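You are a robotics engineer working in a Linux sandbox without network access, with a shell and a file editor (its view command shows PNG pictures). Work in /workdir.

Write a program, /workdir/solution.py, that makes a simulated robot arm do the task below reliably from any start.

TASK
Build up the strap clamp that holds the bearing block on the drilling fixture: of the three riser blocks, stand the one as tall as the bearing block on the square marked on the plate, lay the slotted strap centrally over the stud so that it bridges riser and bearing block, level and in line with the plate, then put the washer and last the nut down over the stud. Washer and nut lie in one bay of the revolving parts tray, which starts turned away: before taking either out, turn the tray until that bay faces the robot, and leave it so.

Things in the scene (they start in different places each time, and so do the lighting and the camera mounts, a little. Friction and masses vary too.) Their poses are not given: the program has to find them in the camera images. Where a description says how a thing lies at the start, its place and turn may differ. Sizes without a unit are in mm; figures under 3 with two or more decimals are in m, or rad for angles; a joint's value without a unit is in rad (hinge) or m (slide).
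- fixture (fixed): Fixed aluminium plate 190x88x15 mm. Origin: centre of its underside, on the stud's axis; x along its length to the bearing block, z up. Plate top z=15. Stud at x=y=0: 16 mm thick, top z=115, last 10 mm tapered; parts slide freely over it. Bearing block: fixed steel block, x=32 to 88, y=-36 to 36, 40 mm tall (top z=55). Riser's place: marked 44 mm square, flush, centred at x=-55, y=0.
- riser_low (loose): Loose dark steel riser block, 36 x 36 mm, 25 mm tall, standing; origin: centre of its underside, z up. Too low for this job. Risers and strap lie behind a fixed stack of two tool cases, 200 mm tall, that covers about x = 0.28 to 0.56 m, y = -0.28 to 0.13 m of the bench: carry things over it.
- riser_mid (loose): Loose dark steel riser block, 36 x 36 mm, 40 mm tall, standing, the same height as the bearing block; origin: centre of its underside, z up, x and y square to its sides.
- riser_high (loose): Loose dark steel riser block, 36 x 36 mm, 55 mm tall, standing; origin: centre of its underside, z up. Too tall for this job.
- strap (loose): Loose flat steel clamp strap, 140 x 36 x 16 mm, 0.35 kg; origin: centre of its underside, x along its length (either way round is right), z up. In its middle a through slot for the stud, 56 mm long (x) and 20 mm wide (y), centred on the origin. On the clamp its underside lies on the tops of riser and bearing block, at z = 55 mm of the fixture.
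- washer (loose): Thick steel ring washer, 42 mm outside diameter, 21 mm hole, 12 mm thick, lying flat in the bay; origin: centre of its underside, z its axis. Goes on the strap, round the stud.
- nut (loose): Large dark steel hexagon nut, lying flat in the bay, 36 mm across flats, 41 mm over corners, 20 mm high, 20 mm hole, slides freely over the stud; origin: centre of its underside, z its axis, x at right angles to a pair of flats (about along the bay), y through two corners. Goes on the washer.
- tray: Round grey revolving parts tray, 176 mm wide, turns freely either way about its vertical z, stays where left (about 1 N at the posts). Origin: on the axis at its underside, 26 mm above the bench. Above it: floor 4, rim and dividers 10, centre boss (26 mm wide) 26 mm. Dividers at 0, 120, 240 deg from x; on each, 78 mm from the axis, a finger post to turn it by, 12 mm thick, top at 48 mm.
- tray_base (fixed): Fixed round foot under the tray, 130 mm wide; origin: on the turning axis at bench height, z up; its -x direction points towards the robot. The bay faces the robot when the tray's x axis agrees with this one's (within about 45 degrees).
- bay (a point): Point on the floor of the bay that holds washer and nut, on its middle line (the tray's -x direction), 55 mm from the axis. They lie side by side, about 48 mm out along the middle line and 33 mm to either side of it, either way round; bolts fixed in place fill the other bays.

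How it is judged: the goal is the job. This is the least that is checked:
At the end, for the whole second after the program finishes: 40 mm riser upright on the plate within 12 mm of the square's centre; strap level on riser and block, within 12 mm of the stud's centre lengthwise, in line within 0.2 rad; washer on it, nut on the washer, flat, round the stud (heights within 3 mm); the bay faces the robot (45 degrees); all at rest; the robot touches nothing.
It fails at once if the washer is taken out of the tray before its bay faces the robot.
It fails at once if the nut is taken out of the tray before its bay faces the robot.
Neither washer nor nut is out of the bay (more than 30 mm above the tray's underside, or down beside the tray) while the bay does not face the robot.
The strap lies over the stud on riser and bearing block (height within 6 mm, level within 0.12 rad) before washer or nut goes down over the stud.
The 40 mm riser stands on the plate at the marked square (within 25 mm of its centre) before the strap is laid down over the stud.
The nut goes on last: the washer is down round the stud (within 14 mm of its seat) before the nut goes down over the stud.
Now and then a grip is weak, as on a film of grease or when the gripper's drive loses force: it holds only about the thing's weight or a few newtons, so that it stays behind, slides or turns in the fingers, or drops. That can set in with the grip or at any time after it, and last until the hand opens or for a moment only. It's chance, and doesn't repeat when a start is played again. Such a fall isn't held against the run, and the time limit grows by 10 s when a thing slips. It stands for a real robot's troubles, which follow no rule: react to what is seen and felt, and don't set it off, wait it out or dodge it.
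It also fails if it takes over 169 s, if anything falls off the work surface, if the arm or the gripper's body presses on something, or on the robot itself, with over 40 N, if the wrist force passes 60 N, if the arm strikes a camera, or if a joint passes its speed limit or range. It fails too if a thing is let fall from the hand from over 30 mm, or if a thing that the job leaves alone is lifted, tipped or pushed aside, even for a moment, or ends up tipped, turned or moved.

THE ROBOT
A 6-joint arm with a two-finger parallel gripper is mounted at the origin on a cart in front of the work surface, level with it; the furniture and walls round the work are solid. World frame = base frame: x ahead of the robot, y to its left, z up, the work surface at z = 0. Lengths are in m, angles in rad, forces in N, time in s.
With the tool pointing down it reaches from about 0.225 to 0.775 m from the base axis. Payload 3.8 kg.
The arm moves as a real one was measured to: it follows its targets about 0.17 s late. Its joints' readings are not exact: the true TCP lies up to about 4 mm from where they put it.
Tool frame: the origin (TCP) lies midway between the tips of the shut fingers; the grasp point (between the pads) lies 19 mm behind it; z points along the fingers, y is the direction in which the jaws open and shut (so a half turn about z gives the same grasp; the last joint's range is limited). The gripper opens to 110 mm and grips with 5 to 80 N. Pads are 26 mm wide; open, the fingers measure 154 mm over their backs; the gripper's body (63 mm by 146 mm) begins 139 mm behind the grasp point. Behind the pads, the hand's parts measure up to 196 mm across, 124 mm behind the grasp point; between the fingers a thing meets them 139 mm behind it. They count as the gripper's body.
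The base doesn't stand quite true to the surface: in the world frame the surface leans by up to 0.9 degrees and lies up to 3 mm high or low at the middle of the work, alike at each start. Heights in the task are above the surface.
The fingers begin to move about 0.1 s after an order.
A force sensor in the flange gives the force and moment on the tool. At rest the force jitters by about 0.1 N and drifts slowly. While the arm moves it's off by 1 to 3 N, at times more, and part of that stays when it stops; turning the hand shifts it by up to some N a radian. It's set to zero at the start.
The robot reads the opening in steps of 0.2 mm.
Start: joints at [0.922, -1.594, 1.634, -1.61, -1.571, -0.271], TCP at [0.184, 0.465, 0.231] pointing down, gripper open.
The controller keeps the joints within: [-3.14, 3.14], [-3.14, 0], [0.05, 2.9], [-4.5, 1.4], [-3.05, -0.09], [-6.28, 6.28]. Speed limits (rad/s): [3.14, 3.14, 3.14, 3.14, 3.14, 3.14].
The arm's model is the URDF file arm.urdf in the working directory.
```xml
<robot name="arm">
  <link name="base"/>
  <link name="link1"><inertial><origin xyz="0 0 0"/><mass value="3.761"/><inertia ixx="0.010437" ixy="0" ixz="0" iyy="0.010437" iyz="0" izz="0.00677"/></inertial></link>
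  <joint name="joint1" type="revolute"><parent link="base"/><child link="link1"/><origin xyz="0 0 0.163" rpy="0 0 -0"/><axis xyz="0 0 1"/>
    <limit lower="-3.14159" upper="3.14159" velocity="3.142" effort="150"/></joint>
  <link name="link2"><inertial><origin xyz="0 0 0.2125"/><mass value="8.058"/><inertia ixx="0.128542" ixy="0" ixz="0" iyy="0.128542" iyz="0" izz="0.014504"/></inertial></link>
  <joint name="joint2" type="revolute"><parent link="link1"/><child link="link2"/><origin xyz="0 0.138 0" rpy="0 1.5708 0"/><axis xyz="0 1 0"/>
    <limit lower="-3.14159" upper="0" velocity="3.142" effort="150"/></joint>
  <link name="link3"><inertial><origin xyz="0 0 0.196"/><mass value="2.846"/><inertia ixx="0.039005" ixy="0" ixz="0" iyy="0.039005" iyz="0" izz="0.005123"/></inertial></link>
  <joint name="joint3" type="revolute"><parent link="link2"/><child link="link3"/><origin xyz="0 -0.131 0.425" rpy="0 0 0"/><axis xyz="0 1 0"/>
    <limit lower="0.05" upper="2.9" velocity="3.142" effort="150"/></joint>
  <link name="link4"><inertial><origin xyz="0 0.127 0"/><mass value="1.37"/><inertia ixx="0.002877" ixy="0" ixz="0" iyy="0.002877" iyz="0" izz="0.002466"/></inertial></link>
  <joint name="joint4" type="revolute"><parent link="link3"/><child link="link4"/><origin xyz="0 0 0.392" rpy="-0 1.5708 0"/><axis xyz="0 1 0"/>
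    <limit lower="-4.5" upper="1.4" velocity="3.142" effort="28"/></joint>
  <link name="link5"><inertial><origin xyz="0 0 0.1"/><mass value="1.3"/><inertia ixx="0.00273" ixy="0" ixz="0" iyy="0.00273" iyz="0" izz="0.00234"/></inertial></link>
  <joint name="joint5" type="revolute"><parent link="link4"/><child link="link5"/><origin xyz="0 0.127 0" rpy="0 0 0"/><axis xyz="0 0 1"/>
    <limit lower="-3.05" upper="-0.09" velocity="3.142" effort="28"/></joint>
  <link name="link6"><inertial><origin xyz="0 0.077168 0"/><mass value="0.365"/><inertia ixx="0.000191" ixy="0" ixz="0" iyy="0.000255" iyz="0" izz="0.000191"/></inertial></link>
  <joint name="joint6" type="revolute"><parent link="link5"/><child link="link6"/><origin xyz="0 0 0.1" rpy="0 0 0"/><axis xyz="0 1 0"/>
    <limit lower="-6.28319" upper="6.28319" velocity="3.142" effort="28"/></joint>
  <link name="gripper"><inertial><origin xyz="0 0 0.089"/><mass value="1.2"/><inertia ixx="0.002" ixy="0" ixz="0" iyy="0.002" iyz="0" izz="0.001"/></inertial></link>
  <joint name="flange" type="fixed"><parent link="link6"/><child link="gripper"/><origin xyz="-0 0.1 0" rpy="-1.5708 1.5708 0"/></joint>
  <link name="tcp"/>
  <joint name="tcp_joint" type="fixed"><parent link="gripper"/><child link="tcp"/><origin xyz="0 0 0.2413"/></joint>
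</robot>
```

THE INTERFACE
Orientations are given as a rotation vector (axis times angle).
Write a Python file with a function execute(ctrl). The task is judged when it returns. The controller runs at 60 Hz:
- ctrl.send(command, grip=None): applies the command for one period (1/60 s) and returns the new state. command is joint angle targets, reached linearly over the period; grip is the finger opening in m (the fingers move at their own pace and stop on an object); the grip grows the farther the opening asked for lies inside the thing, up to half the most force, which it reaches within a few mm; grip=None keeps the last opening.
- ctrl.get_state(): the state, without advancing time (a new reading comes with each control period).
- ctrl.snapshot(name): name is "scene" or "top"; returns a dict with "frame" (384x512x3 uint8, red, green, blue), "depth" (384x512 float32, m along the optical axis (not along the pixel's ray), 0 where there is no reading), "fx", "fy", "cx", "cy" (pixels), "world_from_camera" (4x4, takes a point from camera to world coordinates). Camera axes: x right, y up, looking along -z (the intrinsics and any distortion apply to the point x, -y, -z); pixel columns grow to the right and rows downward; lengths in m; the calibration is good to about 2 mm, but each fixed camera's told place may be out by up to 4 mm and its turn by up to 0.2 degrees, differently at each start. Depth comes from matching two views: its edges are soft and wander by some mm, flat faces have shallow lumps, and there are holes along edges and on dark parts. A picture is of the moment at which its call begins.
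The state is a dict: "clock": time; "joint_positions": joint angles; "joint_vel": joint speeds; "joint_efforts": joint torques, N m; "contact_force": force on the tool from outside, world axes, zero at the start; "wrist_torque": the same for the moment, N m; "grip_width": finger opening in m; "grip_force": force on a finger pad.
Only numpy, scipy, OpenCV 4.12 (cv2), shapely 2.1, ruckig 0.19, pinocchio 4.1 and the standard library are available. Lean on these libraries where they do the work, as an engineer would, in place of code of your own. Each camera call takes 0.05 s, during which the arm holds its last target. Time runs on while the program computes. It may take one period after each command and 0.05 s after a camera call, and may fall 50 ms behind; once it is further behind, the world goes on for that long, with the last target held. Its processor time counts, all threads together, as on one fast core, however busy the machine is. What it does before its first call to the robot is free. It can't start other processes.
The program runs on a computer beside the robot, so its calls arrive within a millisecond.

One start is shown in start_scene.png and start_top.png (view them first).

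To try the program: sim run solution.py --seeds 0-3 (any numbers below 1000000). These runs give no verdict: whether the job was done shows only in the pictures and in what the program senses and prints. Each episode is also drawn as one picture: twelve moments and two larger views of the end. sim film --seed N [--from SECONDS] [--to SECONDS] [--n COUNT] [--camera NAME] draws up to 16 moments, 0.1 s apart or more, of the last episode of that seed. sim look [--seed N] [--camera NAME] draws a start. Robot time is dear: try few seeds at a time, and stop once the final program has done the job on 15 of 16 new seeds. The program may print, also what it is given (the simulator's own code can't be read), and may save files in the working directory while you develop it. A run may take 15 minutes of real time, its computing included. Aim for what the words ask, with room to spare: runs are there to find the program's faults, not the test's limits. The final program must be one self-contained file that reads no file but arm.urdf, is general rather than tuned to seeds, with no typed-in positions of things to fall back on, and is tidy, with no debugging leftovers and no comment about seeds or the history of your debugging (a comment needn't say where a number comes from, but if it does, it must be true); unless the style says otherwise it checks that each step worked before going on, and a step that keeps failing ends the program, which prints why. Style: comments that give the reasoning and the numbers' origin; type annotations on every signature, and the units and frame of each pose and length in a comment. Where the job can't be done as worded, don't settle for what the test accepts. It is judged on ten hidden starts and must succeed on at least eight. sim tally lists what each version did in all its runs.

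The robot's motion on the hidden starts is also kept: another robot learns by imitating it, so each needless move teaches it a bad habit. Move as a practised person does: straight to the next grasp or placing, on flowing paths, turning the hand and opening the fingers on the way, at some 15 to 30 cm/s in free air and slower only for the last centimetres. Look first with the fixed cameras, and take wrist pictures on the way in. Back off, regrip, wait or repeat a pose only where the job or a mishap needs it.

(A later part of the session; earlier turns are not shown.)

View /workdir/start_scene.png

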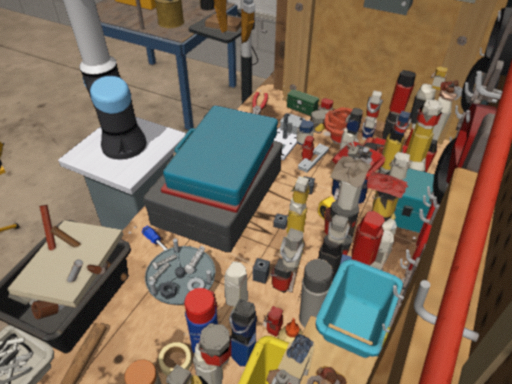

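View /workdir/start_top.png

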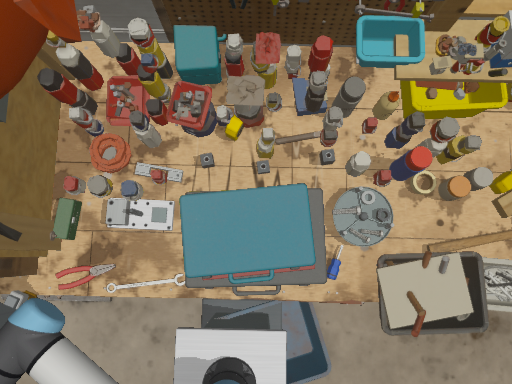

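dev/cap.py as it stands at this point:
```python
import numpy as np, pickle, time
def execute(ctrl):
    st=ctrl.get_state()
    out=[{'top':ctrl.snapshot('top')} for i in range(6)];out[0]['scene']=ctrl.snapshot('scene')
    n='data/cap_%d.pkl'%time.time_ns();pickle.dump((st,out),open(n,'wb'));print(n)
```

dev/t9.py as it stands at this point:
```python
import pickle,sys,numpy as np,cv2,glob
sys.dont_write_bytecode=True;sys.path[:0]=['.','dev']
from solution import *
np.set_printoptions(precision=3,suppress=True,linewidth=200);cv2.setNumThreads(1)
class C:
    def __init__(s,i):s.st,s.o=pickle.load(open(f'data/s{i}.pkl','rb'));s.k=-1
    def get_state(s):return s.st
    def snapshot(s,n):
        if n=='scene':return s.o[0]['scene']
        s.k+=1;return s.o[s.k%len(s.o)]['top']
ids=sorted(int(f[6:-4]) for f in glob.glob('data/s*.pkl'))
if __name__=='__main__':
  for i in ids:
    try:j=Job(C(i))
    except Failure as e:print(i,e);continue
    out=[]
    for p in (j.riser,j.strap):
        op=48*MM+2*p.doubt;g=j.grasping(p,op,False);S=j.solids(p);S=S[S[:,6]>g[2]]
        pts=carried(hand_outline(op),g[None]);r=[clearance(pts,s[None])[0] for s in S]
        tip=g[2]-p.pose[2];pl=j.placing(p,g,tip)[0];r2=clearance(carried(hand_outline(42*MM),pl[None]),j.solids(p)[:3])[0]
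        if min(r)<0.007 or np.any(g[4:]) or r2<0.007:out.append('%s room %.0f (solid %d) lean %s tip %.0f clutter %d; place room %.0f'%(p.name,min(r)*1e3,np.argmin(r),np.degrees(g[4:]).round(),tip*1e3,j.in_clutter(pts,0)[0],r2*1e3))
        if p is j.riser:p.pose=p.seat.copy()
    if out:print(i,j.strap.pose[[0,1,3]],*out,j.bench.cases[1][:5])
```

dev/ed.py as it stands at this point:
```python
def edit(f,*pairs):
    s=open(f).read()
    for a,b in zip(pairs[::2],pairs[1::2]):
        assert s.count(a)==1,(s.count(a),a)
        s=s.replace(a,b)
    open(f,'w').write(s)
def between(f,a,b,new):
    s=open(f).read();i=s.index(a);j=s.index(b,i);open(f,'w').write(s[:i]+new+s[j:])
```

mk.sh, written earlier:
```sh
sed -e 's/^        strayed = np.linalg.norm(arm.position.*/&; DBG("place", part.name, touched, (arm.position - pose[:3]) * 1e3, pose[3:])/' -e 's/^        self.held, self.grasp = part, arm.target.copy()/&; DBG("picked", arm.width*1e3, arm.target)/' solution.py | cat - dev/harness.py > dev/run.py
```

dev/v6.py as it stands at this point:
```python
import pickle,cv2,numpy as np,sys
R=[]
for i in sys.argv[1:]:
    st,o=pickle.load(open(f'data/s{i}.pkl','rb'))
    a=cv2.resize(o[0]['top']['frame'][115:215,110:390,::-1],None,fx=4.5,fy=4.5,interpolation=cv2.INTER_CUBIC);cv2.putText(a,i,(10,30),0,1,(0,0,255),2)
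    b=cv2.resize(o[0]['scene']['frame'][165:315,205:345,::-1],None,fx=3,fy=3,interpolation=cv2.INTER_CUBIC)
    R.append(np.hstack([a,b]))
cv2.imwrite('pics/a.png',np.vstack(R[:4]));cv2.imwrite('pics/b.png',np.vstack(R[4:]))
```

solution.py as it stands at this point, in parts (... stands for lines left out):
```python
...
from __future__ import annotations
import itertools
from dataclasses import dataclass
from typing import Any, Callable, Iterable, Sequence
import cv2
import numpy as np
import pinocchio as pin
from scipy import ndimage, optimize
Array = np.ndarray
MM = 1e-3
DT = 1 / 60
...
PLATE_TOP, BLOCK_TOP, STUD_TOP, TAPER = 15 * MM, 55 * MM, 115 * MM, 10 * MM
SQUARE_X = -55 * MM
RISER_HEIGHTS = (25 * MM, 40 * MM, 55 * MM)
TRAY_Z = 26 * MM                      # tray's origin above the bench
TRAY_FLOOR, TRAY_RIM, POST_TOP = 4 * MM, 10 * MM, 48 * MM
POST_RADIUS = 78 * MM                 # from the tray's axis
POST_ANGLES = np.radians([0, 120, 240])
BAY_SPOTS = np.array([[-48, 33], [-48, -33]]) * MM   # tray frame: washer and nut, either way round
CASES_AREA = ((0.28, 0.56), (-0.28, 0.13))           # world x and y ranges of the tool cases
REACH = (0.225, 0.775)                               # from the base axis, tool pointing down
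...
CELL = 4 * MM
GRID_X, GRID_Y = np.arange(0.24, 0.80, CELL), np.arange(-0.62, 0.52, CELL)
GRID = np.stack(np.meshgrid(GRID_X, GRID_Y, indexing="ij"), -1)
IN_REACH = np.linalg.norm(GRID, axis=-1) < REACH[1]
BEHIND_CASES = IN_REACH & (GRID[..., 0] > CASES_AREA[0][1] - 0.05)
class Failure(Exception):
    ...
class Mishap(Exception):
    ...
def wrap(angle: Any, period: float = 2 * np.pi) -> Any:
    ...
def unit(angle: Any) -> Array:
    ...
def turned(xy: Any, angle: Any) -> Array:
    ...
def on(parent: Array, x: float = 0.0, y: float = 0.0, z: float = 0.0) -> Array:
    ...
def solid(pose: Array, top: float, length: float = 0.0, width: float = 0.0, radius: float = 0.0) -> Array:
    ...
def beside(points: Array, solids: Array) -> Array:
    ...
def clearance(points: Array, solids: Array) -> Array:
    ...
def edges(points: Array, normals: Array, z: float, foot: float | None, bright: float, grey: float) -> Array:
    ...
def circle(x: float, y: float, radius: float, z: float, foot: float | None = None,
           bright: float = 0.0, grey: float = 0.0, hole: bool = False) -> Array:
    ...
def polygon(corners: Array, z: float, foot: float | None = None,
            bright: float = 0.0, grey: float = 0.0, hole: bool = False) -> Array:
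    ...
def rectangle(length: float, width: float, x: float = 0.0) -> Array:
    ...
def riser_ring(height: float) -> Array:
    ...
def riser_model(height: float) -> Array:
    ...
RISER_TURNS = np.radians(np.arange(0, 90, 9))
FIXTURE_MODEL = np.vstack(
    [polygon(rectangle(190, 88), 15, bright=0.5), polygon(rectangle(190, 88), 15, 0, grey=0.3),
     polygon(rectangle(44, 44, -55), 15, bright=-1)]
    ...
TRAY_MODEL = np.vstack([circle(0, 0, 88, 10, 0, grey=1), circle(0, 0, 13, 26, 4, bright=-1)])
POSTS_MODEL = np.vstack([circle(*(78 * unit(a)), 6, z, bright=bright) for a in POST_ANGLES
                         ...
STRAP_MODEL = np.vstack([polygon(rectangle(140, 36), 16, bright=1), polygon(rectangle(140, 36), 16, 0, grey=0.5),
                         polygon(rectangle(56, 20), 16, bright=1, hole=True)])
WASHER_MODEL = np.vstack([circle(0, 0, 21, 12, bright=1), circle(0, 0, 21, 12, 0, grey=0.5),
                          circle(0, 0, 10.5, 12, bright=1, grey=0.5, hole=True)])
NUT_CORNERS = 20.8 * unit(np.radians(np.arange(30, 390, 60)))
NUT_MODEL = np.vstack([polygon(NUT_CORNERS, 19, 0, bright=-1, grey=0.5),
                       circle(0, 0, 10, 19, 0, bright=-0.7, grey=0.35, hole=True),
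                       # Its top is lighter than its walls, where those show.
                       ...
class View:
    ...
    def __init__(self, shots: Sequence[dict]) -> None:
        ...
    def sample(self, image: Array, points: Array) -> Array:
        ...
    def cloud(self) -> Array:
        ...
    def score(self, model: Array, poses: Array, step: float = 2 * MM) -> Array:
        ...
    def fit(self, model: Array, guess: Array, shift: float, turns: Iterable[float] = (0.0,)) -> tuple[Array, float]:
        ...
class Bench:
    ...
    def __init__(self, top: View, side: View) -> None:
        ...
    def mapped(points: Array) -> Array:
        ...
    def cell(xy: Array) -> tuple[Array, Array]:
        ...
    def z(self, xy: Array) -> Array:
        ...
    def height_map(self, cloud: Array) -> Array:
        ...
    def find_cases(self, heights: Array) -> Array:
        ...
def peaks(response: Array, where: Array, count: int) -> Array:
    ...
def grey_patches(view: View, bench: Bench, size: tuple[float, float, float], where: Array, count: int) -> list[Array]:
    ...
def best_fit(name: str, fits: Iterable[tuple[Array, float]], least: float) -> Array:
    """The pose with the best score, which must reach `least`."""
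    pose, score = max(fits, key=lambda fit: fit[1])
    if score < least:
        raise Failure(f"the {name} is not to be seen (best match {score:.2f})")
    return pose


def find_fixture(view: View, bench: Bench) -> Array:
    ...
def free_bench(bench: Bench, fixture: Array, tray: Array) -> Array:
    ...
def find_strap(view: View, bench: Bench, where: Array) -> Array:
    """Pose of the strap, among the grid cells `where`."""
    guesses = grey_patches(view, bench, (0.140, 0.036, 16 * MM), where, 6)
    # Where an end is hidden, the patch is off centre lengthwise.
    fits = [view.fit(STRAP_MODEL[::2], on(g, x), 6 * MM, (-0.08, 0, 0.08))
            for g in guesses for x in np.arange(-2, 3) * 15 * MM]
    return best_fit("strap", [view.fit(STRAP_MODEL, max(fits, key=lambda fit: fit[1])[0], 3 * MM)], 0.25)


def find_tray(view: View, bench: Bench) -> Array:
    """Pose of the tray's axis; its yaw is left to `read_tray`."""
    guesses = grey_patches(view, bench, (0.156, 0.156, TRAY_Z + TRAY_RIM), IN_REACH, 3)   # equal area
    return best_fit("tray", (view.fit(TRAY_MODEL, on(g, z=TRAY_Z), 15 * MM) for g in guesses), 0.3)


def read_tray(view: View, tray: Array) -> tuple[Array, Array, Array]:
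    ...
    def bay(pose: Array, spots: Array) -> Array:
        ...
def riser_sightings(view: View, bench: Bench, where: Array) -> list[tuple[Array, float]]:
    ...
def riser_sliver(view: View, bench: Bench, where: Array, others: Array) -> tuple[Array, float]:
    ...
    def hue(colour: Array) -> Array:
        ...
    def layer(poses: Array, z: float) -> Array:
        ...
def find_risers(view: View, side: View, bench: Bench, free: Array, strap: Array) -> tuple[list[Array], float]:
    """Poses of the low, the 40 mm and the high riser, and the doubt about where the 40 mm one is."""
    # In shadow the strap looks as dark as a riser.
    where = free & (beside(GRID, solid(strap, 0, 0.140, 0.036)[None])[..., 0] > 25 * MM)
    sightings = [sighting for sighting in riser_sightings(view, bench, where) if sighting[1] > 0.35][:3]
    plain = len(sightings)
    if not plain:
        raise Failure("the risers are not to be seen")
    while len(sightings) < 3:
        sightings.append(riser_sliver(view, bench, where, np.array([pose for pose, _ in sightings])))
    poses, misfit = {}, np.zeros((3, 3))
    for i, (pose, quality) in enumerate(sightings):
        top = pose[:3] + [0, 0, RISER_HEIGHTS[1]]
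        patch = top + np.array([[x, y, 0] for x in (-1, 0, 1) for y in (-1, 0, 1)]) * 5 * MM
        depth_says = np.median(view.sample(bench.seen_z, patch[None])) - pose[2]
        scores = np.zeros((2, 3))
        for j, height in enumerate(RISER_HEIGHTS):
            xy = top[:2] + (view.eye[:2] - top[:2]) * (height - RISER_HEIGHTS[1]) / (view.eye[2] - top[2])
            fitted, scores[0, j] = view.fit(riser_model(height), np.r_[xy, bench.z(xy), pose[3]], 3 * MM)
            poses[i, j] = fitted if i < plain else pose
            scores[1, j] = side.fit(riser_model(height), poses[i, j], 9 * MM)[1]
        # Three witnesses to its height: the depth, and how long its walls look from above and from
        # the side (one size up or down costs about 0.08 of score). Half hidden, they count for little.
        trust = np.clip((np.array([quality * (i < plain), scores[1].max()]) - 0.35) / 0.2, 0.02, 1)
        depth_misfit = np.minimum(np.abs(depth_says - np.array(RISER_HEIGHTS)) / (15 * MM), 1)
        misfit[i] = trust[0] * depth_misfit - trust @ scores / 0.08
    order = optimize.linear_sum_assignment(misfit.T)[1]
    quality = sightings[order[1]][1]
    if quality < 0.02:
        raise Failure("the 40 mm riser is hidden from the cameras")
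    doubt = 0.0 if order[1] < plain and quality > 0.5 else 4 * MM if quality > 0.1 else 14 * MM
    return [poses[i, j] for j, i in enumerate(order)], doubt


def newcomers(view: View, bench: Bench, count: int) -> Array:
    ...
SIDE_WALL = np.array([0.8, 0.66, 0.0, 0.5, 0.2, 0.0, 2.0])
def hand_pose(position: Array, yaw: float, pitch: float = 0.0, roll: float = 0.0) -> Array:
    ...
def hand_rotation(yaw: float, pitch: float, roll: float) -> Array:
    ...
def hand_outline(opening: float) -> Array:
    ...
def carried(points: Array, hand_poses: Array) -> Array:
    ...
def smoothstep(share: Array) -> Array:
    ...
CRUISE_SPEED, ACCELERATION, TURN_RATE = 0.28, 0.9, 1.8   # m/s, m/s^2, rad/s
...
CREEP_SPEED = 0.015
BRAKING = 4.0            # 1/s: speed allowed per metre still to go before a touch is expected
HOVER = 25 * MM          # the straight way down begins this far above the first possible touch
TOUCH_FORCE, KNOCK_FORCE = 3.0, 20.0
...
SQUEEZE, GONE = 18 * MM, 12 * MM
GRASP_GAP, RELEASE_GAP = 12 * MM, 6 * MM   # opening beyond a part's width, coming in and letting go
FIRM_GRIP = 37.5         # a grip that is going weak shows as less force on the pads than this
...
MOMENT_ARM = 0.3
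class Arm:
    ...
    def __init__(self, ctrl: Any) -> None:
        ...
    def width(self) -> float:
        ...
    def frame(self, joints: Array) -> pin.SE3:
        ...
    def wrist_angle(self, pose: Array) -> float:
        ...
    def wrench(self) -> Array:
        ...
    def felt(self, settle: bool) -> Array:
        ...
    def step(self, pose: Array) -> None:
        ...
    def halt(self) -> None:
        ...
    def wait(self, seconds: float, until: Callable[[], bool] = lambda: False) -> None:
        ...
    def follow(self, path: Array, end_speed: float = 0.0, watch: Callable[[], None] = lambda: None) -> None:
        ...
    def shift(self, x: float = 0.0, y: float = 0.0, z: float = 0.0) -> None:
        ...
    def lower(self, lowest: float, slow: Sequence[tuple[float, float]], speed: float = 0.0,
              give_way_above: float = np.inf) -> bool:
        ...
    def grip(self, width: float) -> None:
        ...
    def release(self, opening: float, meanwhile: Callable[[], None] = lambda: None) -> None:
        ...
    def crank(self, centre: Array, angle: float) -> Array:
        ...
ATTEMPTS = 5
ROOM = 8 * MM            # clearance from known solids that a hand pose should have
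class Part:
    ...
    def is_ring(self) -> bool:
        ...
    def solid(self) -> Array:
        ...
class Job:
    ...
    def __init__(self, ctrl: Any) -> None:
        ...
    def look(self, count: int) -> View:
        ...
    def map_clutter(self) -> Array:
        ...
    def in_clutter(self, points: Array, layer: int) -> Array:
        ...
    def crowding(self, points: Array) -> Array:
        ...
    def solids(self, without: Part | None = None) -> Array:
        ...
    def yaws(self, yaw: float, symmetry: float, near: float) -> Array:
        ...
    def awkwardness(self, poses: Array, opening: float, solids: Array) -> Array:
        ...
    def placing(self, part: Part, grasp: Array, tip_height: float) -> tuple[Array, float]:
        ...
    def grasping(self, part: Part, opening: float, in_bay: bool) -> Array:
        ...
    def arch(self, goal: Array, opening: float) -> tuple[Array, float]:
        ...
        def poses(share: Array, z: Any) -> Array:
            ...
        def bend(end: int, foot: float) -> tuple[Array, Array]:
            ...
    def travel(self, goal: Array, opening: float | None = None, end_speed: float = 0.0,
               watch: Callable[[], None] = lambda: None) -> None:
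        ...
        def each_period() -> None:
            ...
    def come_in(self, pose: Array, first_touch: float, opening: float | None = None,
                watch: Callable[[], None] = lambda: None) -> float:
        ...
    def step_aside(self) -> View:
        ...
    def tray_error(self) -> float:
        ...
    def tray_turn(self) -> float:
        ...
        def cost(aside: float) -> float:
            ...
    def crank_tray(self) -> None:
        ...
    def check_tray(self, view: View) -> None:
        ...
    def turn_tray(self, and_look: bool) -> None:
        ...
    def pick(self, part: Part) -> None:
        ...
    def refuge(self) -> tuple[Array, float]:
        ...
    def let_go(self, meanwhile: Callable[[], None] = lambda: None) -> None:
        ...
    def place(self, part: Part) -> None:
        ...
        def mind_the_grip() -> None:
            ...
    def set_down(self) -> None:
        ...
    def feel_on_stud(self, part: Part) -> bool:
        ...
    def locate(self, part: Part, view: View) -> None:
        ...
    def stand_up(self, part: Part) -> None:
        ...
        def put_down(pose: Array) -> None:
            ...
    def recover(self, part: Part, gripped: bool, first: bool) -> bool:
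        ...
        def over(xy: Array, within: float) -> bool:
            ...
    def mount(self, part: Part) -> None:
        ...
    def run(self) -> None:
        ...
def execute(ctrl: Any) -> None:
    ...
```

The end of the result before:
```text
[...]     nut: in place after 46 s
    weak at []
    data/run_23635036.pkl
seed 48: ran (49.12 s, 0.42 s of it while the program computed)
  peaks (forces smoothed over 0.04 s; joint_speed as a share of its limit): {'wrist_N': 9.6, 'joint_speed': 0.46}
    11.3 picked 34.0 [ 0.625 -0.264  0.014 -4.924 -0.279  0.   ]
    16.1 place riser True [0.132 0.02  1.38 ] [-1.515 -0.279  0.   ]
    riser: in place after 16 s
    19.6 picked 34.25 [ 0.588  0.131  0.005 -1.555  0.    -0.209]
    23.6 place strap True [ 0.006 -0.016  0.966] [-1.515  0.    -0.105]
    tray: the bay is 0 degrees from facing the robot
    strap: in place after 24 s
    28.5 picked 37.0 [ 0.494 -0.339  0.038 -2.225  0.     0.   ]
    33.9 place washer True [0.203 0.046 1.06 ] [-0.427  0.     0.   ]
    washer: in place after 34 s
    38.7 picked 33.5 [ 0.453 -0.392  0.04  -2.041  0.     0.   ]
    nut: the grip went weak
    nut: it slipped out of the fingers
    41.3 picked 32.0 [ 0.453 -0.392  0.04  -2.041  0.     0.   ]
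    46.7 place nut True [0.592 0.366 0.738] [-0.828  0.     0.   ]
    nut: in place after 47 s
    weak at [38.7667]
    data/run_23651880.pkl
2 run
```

```bash
cd /workdir; sim run dev/cap.py --seeds 400-439 > /tmp/cap.txt; python3 - <<'E'
import re,os
s=None
for l in open('/tmp/cap.txt'):
    m=re.match(r'seed (\d+):',l)
    if m:s=m[1]
    m=re.search(r'data/cap_\d+.pkl',l)
    if m:os.rename(m[0],f'/workdir/data/s{s}.pkl')
E
cat > dev/t15.py <<'E'
from t9 import *
src=open('solution.py').read().replace("    quality = sightings[order[1]][1]\n","    LOG['r']=(plain,[round(x[1],2) for x in sightings],misfit,order)\n    quality = sightings[order[1]][1]\n").replace("    if score < least:","    LOG[name[:3]]=round(score,2)\n    if score < least:")
G={'LOG':{},'__name__':'solution'};exec(src,G);L=G['LOG'];np.set_printoptions(precision=2)
for i in ids:
    if i<400:continue
    try:
        j=G['Job'](C(i));pl,q,m,od=L.pop('r');c=lambda p:sum(m[p[k],k] for k in range(3));mar=min(c(p) for p in itertools.permutations(range(3)) if p[1]!=od[1])-c(od)
        out=[];d=j.tray_turn();dev=round(np.degrees(wrap(d-j.tray_error())))
        for p in (j.washer,j.nut):p.pose=np.r_[j.tray[:2]+turned(p.pose[:2]-j.tray[:2],d),p.pose[2],p.pose[3]+d]
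        j.tray[3]+=d
        for p in j.parts:
            op=p.size[1]+GRASP_GAP+2*p.doubt;g=j.grasping(p,op,p.is_ring);S=j.solids(p);S=S[S[:,6]>g[2]];pts=carried(hand_outline(op),g[None]);r=[clearance(pts,s[None])[0] for s in S]
            pl_=j.placing(p,g,g[2]-p.pose[2])[0];pp=carried(hand_outline(p.size[1]+RELEASE_GAP),pl_[None]);r2=clearance(pp,j.solids(p)[:3])[0];n=j.in_clutter(pts,0)[0];n2=j.in_clutter(pp,0)[0]
            if min(r)<.005 or r2<.005 or n or n2:out.append('%s@%s room %.0f(%d) %s cl%d; place %.0f cl%d|'%(p.name,p.pose[:2],min(r)*1e3,np.argmin(r),np.degrees(g[4:]).round(),n,r2*1e3,n2))
            p.pose=p.seat.copy()
        print(i,*L.values(),q,'mid',od[1],'doubt',j.riser.doubt,'mar %.1f'%mar,dev,*out)
    except G['Failure'] as e:print(i,e,L)
E
OMP_NUM_THREADS=1 python3 dev/t15.py
```

```text
400 0.74 0.7 0.78 0.56 [0.68, 0.68, 0.29] mid 0 doubt 0.0 mar 3.1 0 strap@[0.54 0.25] room 40(5) [0. 0.] cl9; place 78 cl0|
401 0.73 0.63 0.71 0.49 [0.61, 0.58, 0.56] mid 1 doubt 0.0 mar 2.0 0 strap@[0.57 0.26] room 23(5) [0. 0.] cl5; place 109 cl0|
402 0.64 0.69 0.63 0.69 [0.68, 0.67, 0.63] mid 0 doubt 0.0 mar 2.2 -5 strap@[0.66 0.1 ] room 44(1) [0. 0.] cl17; place 114 cl0|
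403 0.72 0.7 0.76 0.75 [0.63, 0.61, 0.56] mid 0 doubt 0.0 mar 3.6 0
404 0.65 0.73 0.72 0.67 [0.65, 0.57, 0.24] mid 0 doubt 0.0 mar 3.0 0 strap@[0.68 0.19] room 63(5) [0. 0.] cl20; place 119 cl0|
405 0.79 0.73 0.95 0.65 [0.75, 0.68, 0.65] mid 0 doubt 0.0 mar 3.4 0
406 0.78 0.71 0.79 0.77 [0.75, 0.68, 0.62] mid 0 doubt 0.0 mar 4.6 0
407 0.78 0.73 0.84 0.63 [0.76, 0.66, 0.66] mid 0 doubt 0.0 mar 4.0 0 riser@[0.67 0.12] room 52(1) [0. 0.] cl8; place 97 cl0| strap@[0.56 0.24] room 26(5) [0. 0.] cl14; place 95 cl0|
408 0.73 0.71 0.72 0.67 [0.66, 0.64, 0.58] mid 0 doubt 0.0 mar 2.9 0 strap@[0.66 0.19] room 52(3) [0. 0.] cl4; place 90 cl0|
409 0.57 0.73 0.7 0.72 [0.71, 0.69, 0.65] mid 0 doubt 0.0 mar 4.4 0 riser@[ 0.62 -0.11] room 14(2) [0. 0.] cl8; place 59 cl2| strap@[0.66 0.13] room 9(4) [ 0. -3.] cl16; place 114 cl0|
410 0.76 0.73 0.96 0.74 [0.7, 0.67, 0.64] mid 1 doubt 0.0 mar 3.6 0 strap@[0.69 0.21] room 89(1) [0. 0.] cl6; place 97 cl0|
411 0.7 0.63 0.74 0.83 [0.73, 0.73, 0.64] mid 0 doubt 0.0 mar 3.6 0 strap@[0.65 0.21] room 57(1) [0. 0.] cl7; place 93 cl0|
412 0.76 0.75 0.81 0.45 [0.71, 0.71, 0.63] mid 0 doubt 0.0 mar 2.7 0 strap@[0.57 0.24] room 35(5) [0. 0.] cl6; place 86 cl0|
413 0.77 0.74 0.91 0.76 [0.71, 0.67, 0.66] mid 0 doubt 0.0 mar 5.7 0
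414 0.74 0.68 0.77 0.6 [0.61, 0.53, 0.41] mid 0 doubt 0.0 mar 2.8 0 strap@[0.61 0.22] room 25(1) [0. 0.] cl4; place 108 cl0|
415 0.56 0.67 0.78 0.7 [0.73, 0.62, 0.49] mid 0 doubt 0.0 mar 3.6 0 riser@[0.65 0.07] room 30(13) [0. 0.] cl0; place 88 cl1| strap@[0.69 0.2 ] room 52(5) [0. 0.] cl15; place 95 cl0|
416 0.81 0.61 0.7 0.72 [0.71, 0.63, 0.61] mid 0 doubt 0.0 mar 3.3 0
417 0.76 0.69 0.64 0.41 [0.64, 0.62, 0.44] mid 0 doubt 0.0 mar 2.5 0 strap@[0.55 0.27] room 50(5) [0. 0.] cl3; place 102 cl0|
418 0.75 0.74 0.75 0.51 [0.7, 0.65, 0.64] mid 0 doubt 0.0 mar 3.7 0 strap@[0.59 0.23] room 31(1) [0. 0.] cl2; place 96 cl0|
419 0.7 0.73 0.66 0.62 [0.65, 0.56, 0.55] mid 0 doubt 0.0 mar 5.0 0 strap@[0.69 0.15] room 73(1) [0. 0.] cl25; place 104 cl0|
420 0.78 0.75 0.77 0.67 [0.72, 0.71, 0.53] mid 0 doubt 0.0 mar 3.2 0
421 0.72 0.7 0.83 0.75 [0.71, 0.71, 0.65] mid 0 doubt 0.0 mar 3.8 0 strap@[0.68 0.2 ] room 64(1) [0. 0.] cl7; place 109 cl0|
422 0.56 0.74 0.96 0.85 [0.78, 0.67, 0.5] mid 2 doubt 0.0 mar 1.3 -5 riser@[ 0.66 -0.06] room 68(1) [0. 0.] cl15; place 80 cl0| strap@[0.66 0.21] room 57(5) [0. 0.] cl25; place 97 cl0|
423 0.64 0.68 0.69 0.79 [0.63, 0.63, 0.47] mid 2 doubt 0.004 mar 2.5 -5 riser@[ 0.65 -0.06] room 48(3) [0. 0.] cl5; place 43 cl0| strap@[0.66 0.22] room 52(1) [0. 0.] cl25; place 96 cl0|
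424 0.54 0.7 0.71 0.66 [0.69, 0.66, 0.64] mid 2 doubt 0.0 mar 3.0 0 riser@[ 0.67 -0.14] room 20(4) [-8.  0.] cl0; place 38 cl2| strap@[0.7  0.11] room 12(3) [0. 0.] cl24; place 113 cl0|
425 0.74 0.62 0.68 0.66 [0.67, 0.62, 0.57] mid 0 doubt 0.0 mar 5.0 0 strap@[0.6  0.23] room 46(1) [0. 0.] cl4; place 105 cl0|
426 0.78 0.67 0.79 0.78 [0.64, 0.6, 0.55] mid 1 doubt 0.0 mar 4.0 0
427 0.76 0.75 0.94 0.72 [0.78, 0.72, 0.58] mid 0 doubt 0.0 mar 4.6 -15
428 0.75 0.72 0.73 0.68 [0.7, 0.65, 0.64] mid 0 doubt 0.0 mar 7.5 -10 strap@[0.61 0.22] room 44(1) [0. 0.] cl11; place 112 cl0|
429 0.74 0.69 0.71 0.67 [0.61, 0.61, 0.6] mid 2 doubt 0.0 mar 4.7 -5 strap@[0.62 0.2 ] room 26(1) [0. 0.] cl2; place 95 cl0|
430 0.63 0.63 0.73 0.64 [0.63, 0.62, 0.57] mid 0 doubt 0.0 mar 4.0 0 riser@[ 0.65 -0.27] room 47(1) [0. 0.] cl7; place 42 cl0| strap@[0.68 0.23] room 69(5) [0. 0.] cl6; place 91 cl0|
431 0.79 0.65 0.7 0.3 [0.74, 0.72, 0.59] mid 2 doubt 0.0 mar 1.9 0 riser@[ 0.64 -0.09] room 36(2) [0. 0.] cl6; place 49 cl0|
432 0.69 0.68 0.76 0.71 [0.6, 0.54, 0.52] mid 0 doubt 0.0 mar 3.2 0 riser@[ 0.65 -0.05] room 13(3) [8. 0.] cl3; place 47 cl0| strap@[0.58 0.12] room -2(1) [ 0. 15.] cl3; place 105 cl0|
433 0.76 0.73 0.8 0.28 [0.71, 0.64, 0.28] mid 0 doubt 0.0 mar 0.6 0 strap@[0.58 0.29] room 39(5) [0. 0.] cl15; place 105 cl0|
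434 0.79 0.71 0.84 0.68 [0.69, 0.56, 0.54] mid 0 doubt 0.0 mar 3.9 0 strap@[0.57 0.21] room 13(2) [0. 0.] cl11; place 88 cl0|
435 0.78 0.65 0.83 0.58 [0.68, 0.65, 0.64] mid 1 doubt 0.0 mar 3.7 0 riser@[ 0.64 -0.12] room 37(4) [0. 0.] cl9; place 74 cl0|
436 0.75 0.64 0.82 0.67 [0.65, 0.62, 0.6] mid 1 doubt 0.0 mar 3.3 -5
437 0.66 0.73 0.91 0.81 [0.69, 0.64, 0.58] mid 2 doubt 0.0 mar 2.9 0 riser@[0.7  0.14] room 30(13) [0. 0.] cl28; place 54 cl4|
438 0.6 0.73 0.9 0.79 [0.68, 0.68, 0.65] mid 0 doubt 0.0 mar 2.4 0 strap@[0.69 0.13] room 38(3) [0. 0.] cl27; place 93 cl0|
439 0.62 0.71 0.86 0.76 [0.69, 0.67, 0.03] mid 2 doubt 0.014 mar 1.4 0 riser@[ 0.62 -0.35] room 39(1) [0. 0.] cl9; place 65 cl0| strap@[0.59 0.1 ] room 3(4) [  0. -15.] cl3; place 114 cl0|
```

```bash
cd /workdir; cat > dev/t16.py <<'E'
from t9 import *
def px(v,P):
    l=(P-v.eye)@v.rotation;return np.c_[v.shot['cx']-v.shot['fx']*l[:,0]/l[:,2],v.shot['cy']+v.shot['fy']*l[:,1]/l[:,2]]
R=[]
for i in map(int,sys.argv[1:]):
    j=Job(C(i));v=j.bench.view;u=np.array([95,115]);a=cv2.resize(v.colour[115:225,95:395,::-1].astype(np.uint8),None,fx=3.2,fy=3.2,interpolation=cv2.INTER_CUBIC)
    for m,p in((STRAP_MODEL,j.strap.pose),(j.riser.model,j.riser.pose)):
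        for q in px(v,np.c_[p[:2]+turned(m[:,:2],p[3]),p[2]+m[:,4]]):cv2.circle(a,tuple(((q-u+.5)*3.2).astype(int)),1,(0,0,255),-1)
    cv2.putText(a,str(i),(5,25),0,.8,(0,0,255),2);R.append(a);print(i,j.strap.pose)
cv2.imwrite('pics/a.png',np.vstack([np.hstack(R[k:k+2]) for k in range(0,len(R),2)]))
E
python3 dev/t16.py 431 433 417 412 439 432
```

View /workdir/pics/a.png

```text
431 [ 0.563  0.267 -0.002  2.152]
433 [ 0.575  0.29  -0.001  2.466]
417 [ 0.551  0.273 -0.001  2.154]
412 [ 0.567  0.241 -0.001  1.904]
439 [ 0.59   0.105 -0.     1.481]
432 [ 0.578  0.124 -0.001  1.791]
```

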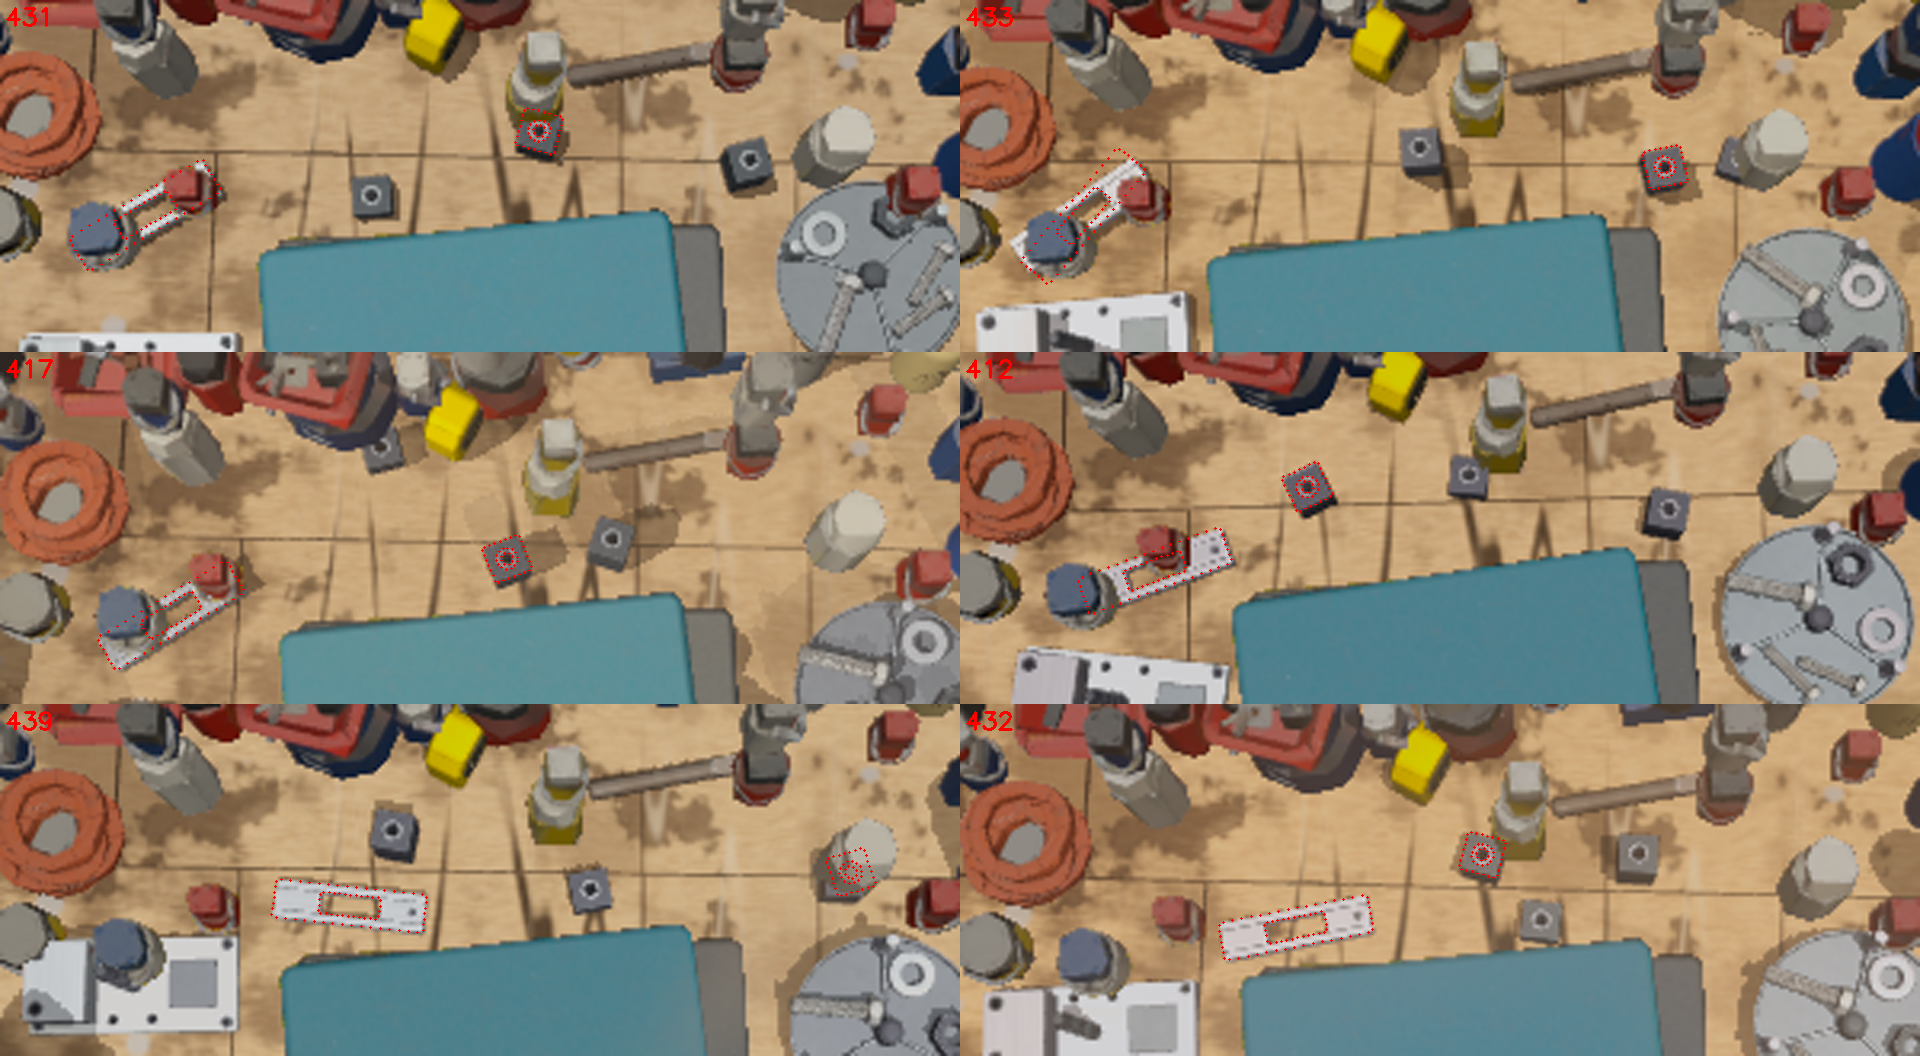

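```bash
cd /workdir; python3 - <<'E'
import sys;sys.path.insert(0,'dev')
from ed import *
between('solution.py','    # Where an end is hidden, the patch','def find_tray(','''
    def slid(pose: Array, shift: float, turns: Iterable[float]) -> list[tuple[Array, float]]:
        return [view.fit(STRAP_MODEL[::2], on(pose, x), shift, turns) for x in np.arange(-2, 3) * 15 * MM]

    # Where its ends are hidden, the patch is off centre lengthwise and turned.
    rough, _ = max((fit for g in guesses for fit in slid(g, 6 * MM, (-0.08, 0, 0.08))), key=lambda fit: fit[1])
    fits = slid(rough, 9 * MM, np.arange(-6, 7) * 0.05)
    return best_fit("strap", (view.fit(STRAP_MODEL, pose, 3 * MM) for pose, _ in fits), 0.25)


''')
edit('solution.py','else 14 * MM','else 24 * MM')
E
cat > dev/t17.py <<'E'
from t9 import *
import sol_v2 as O,solution as N,time
for i in ids:
    o=C(i).o;v=View([x['top'] for x in o]);b=Bench(v,View([o[0]['scene']]));fr=free_bench(b,find_fixture(v,b),find_tray(v,b));t=time.process_time()
    n=find_strap(v,b,fr);t=time.process_time()-t;a=O.find_strap(v,b,fr);s=v.score(STRAP_MODEL,np.array([a,n]))
    if np.linalg.norm(a[:2]-n[:2])>.001 or abs(a[3]-n[3])>.02 or s[1]<.45:print(i,a,n,s,'%.2f'%t)
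E
OMP_NUM_THREADS=1 python3 dev/t17.py; sh dev/mk.sh; sim run dev/run.py --seeds 439,433 | grep -v -e drawn -e printed
```

```text
24 [ 0.556  0.264 -0.001  1.755] [ 0.556  0.264 -0.001  1.755] [0.428 0.428] 0.31
412 [ 0.567  0.241 -0.001  1.904] [ 0.567  0.241 -0.001  1.906] [0.448 0.448] 0.32
417 [ 0.551  0.273 -0.001  2.154] [ 0.551  0.272 -0.001  2.148] [0.415 0.415] 0.30
431 [ 0.563  0.267 -0.002  2.152] [ 0.563  0.267 -0.002  2.133] [0.297 0.308] 0.29
433 [ 0.575  0.29  -0.001  2.466] [ 0.576  0.292 -0.001  2.201] [0.275 0.525] 0.30
seed 439: ran (81.05 s, 1.55 s of it while the program computed)
  peaks (forces smoothed over 0.04 s; joint_speed as a share of its limit): {'wrist_N': 16.82, 'joint_speed': 0.44}
    12.9 picked 34.5 [ 0.624 -0.356  0.024 -5.969  0.     0.   ]
    17.4 place riser True [ 0.066  0.101 -0.653] [-4.677  0.     0.   ]
    riser: it may not be properly seated
    23.7 picked 35.0 [ 0.512  0.233  0.035 -4.595  0.     0.   ]
    riser: the grip went weak
    The grip is weak: gripping afresh
    The grip is weak: gripping afresh
    The grip is weak: gripping afresh
    riser: the grip stays weak
    40.8 picked 40.0 [ 0.504  0.23   0.035 -5.192  0.     0.   ]
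    42.8 place riser True [0.038 0.05  0.261] [-4.677  0.     0.   ]
    riser: in place after 43 s
    strap: the fingertips did not touch down where they should
    51.6 picked 30.75 [ 0.59   0.101  0.006 -4.799  0.     0.262]
    56.3 place strap True [ 4.404 -0.038 -2.349] [-4.677  0.     0.131]
    tray: the bay is 1 degrees from facing the robot
    strap: in place after 57 s
    61.5 picked 33.75 [ 0.424 -0.387  0.037 -5.405  0.     0.   ]
    67.9 place washer True [-0.006  2.352 -5.541] [-3.448  0.     0.   ]
    washer: in place after 68 s
    72.8 picked 32.25 [ 0.464 -0.334  0.039 -5.357  0.     0.   ]
    78.5 place nut True [ 0.172  0.87  -5.216] [-4.21  0.    0.  ]
    nut: in place after 79 s
    weak at [23.85]
    data/run_24166163.pkl
seed 433: stopped at 20.92 s: the force at the wrist passed 60 N (20.92 s, 0.65 s of it while the program computed)
  peaks (forces smoothed over 0.04 s; joint_speed as a share of its limit): {'wrist_N': 61.61, 'joint_speed': 0.39}
    11.7 picked 34.0 [ 0.62  -0.262  0.013 -6.066  0.     0.   ]
    riser: the grip went weak
    14.7 picked 33.75 [ 0.62  -0.261  0.013 -6.066  0.     0.   ]
    19.1 place riser True [ 0.136  0.075 -2.146] [-4.622  0.     0.   ]
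    riser: in place after 19 s
    weak at [11.8167]
    data/run_24033164.pkl
2 run
```

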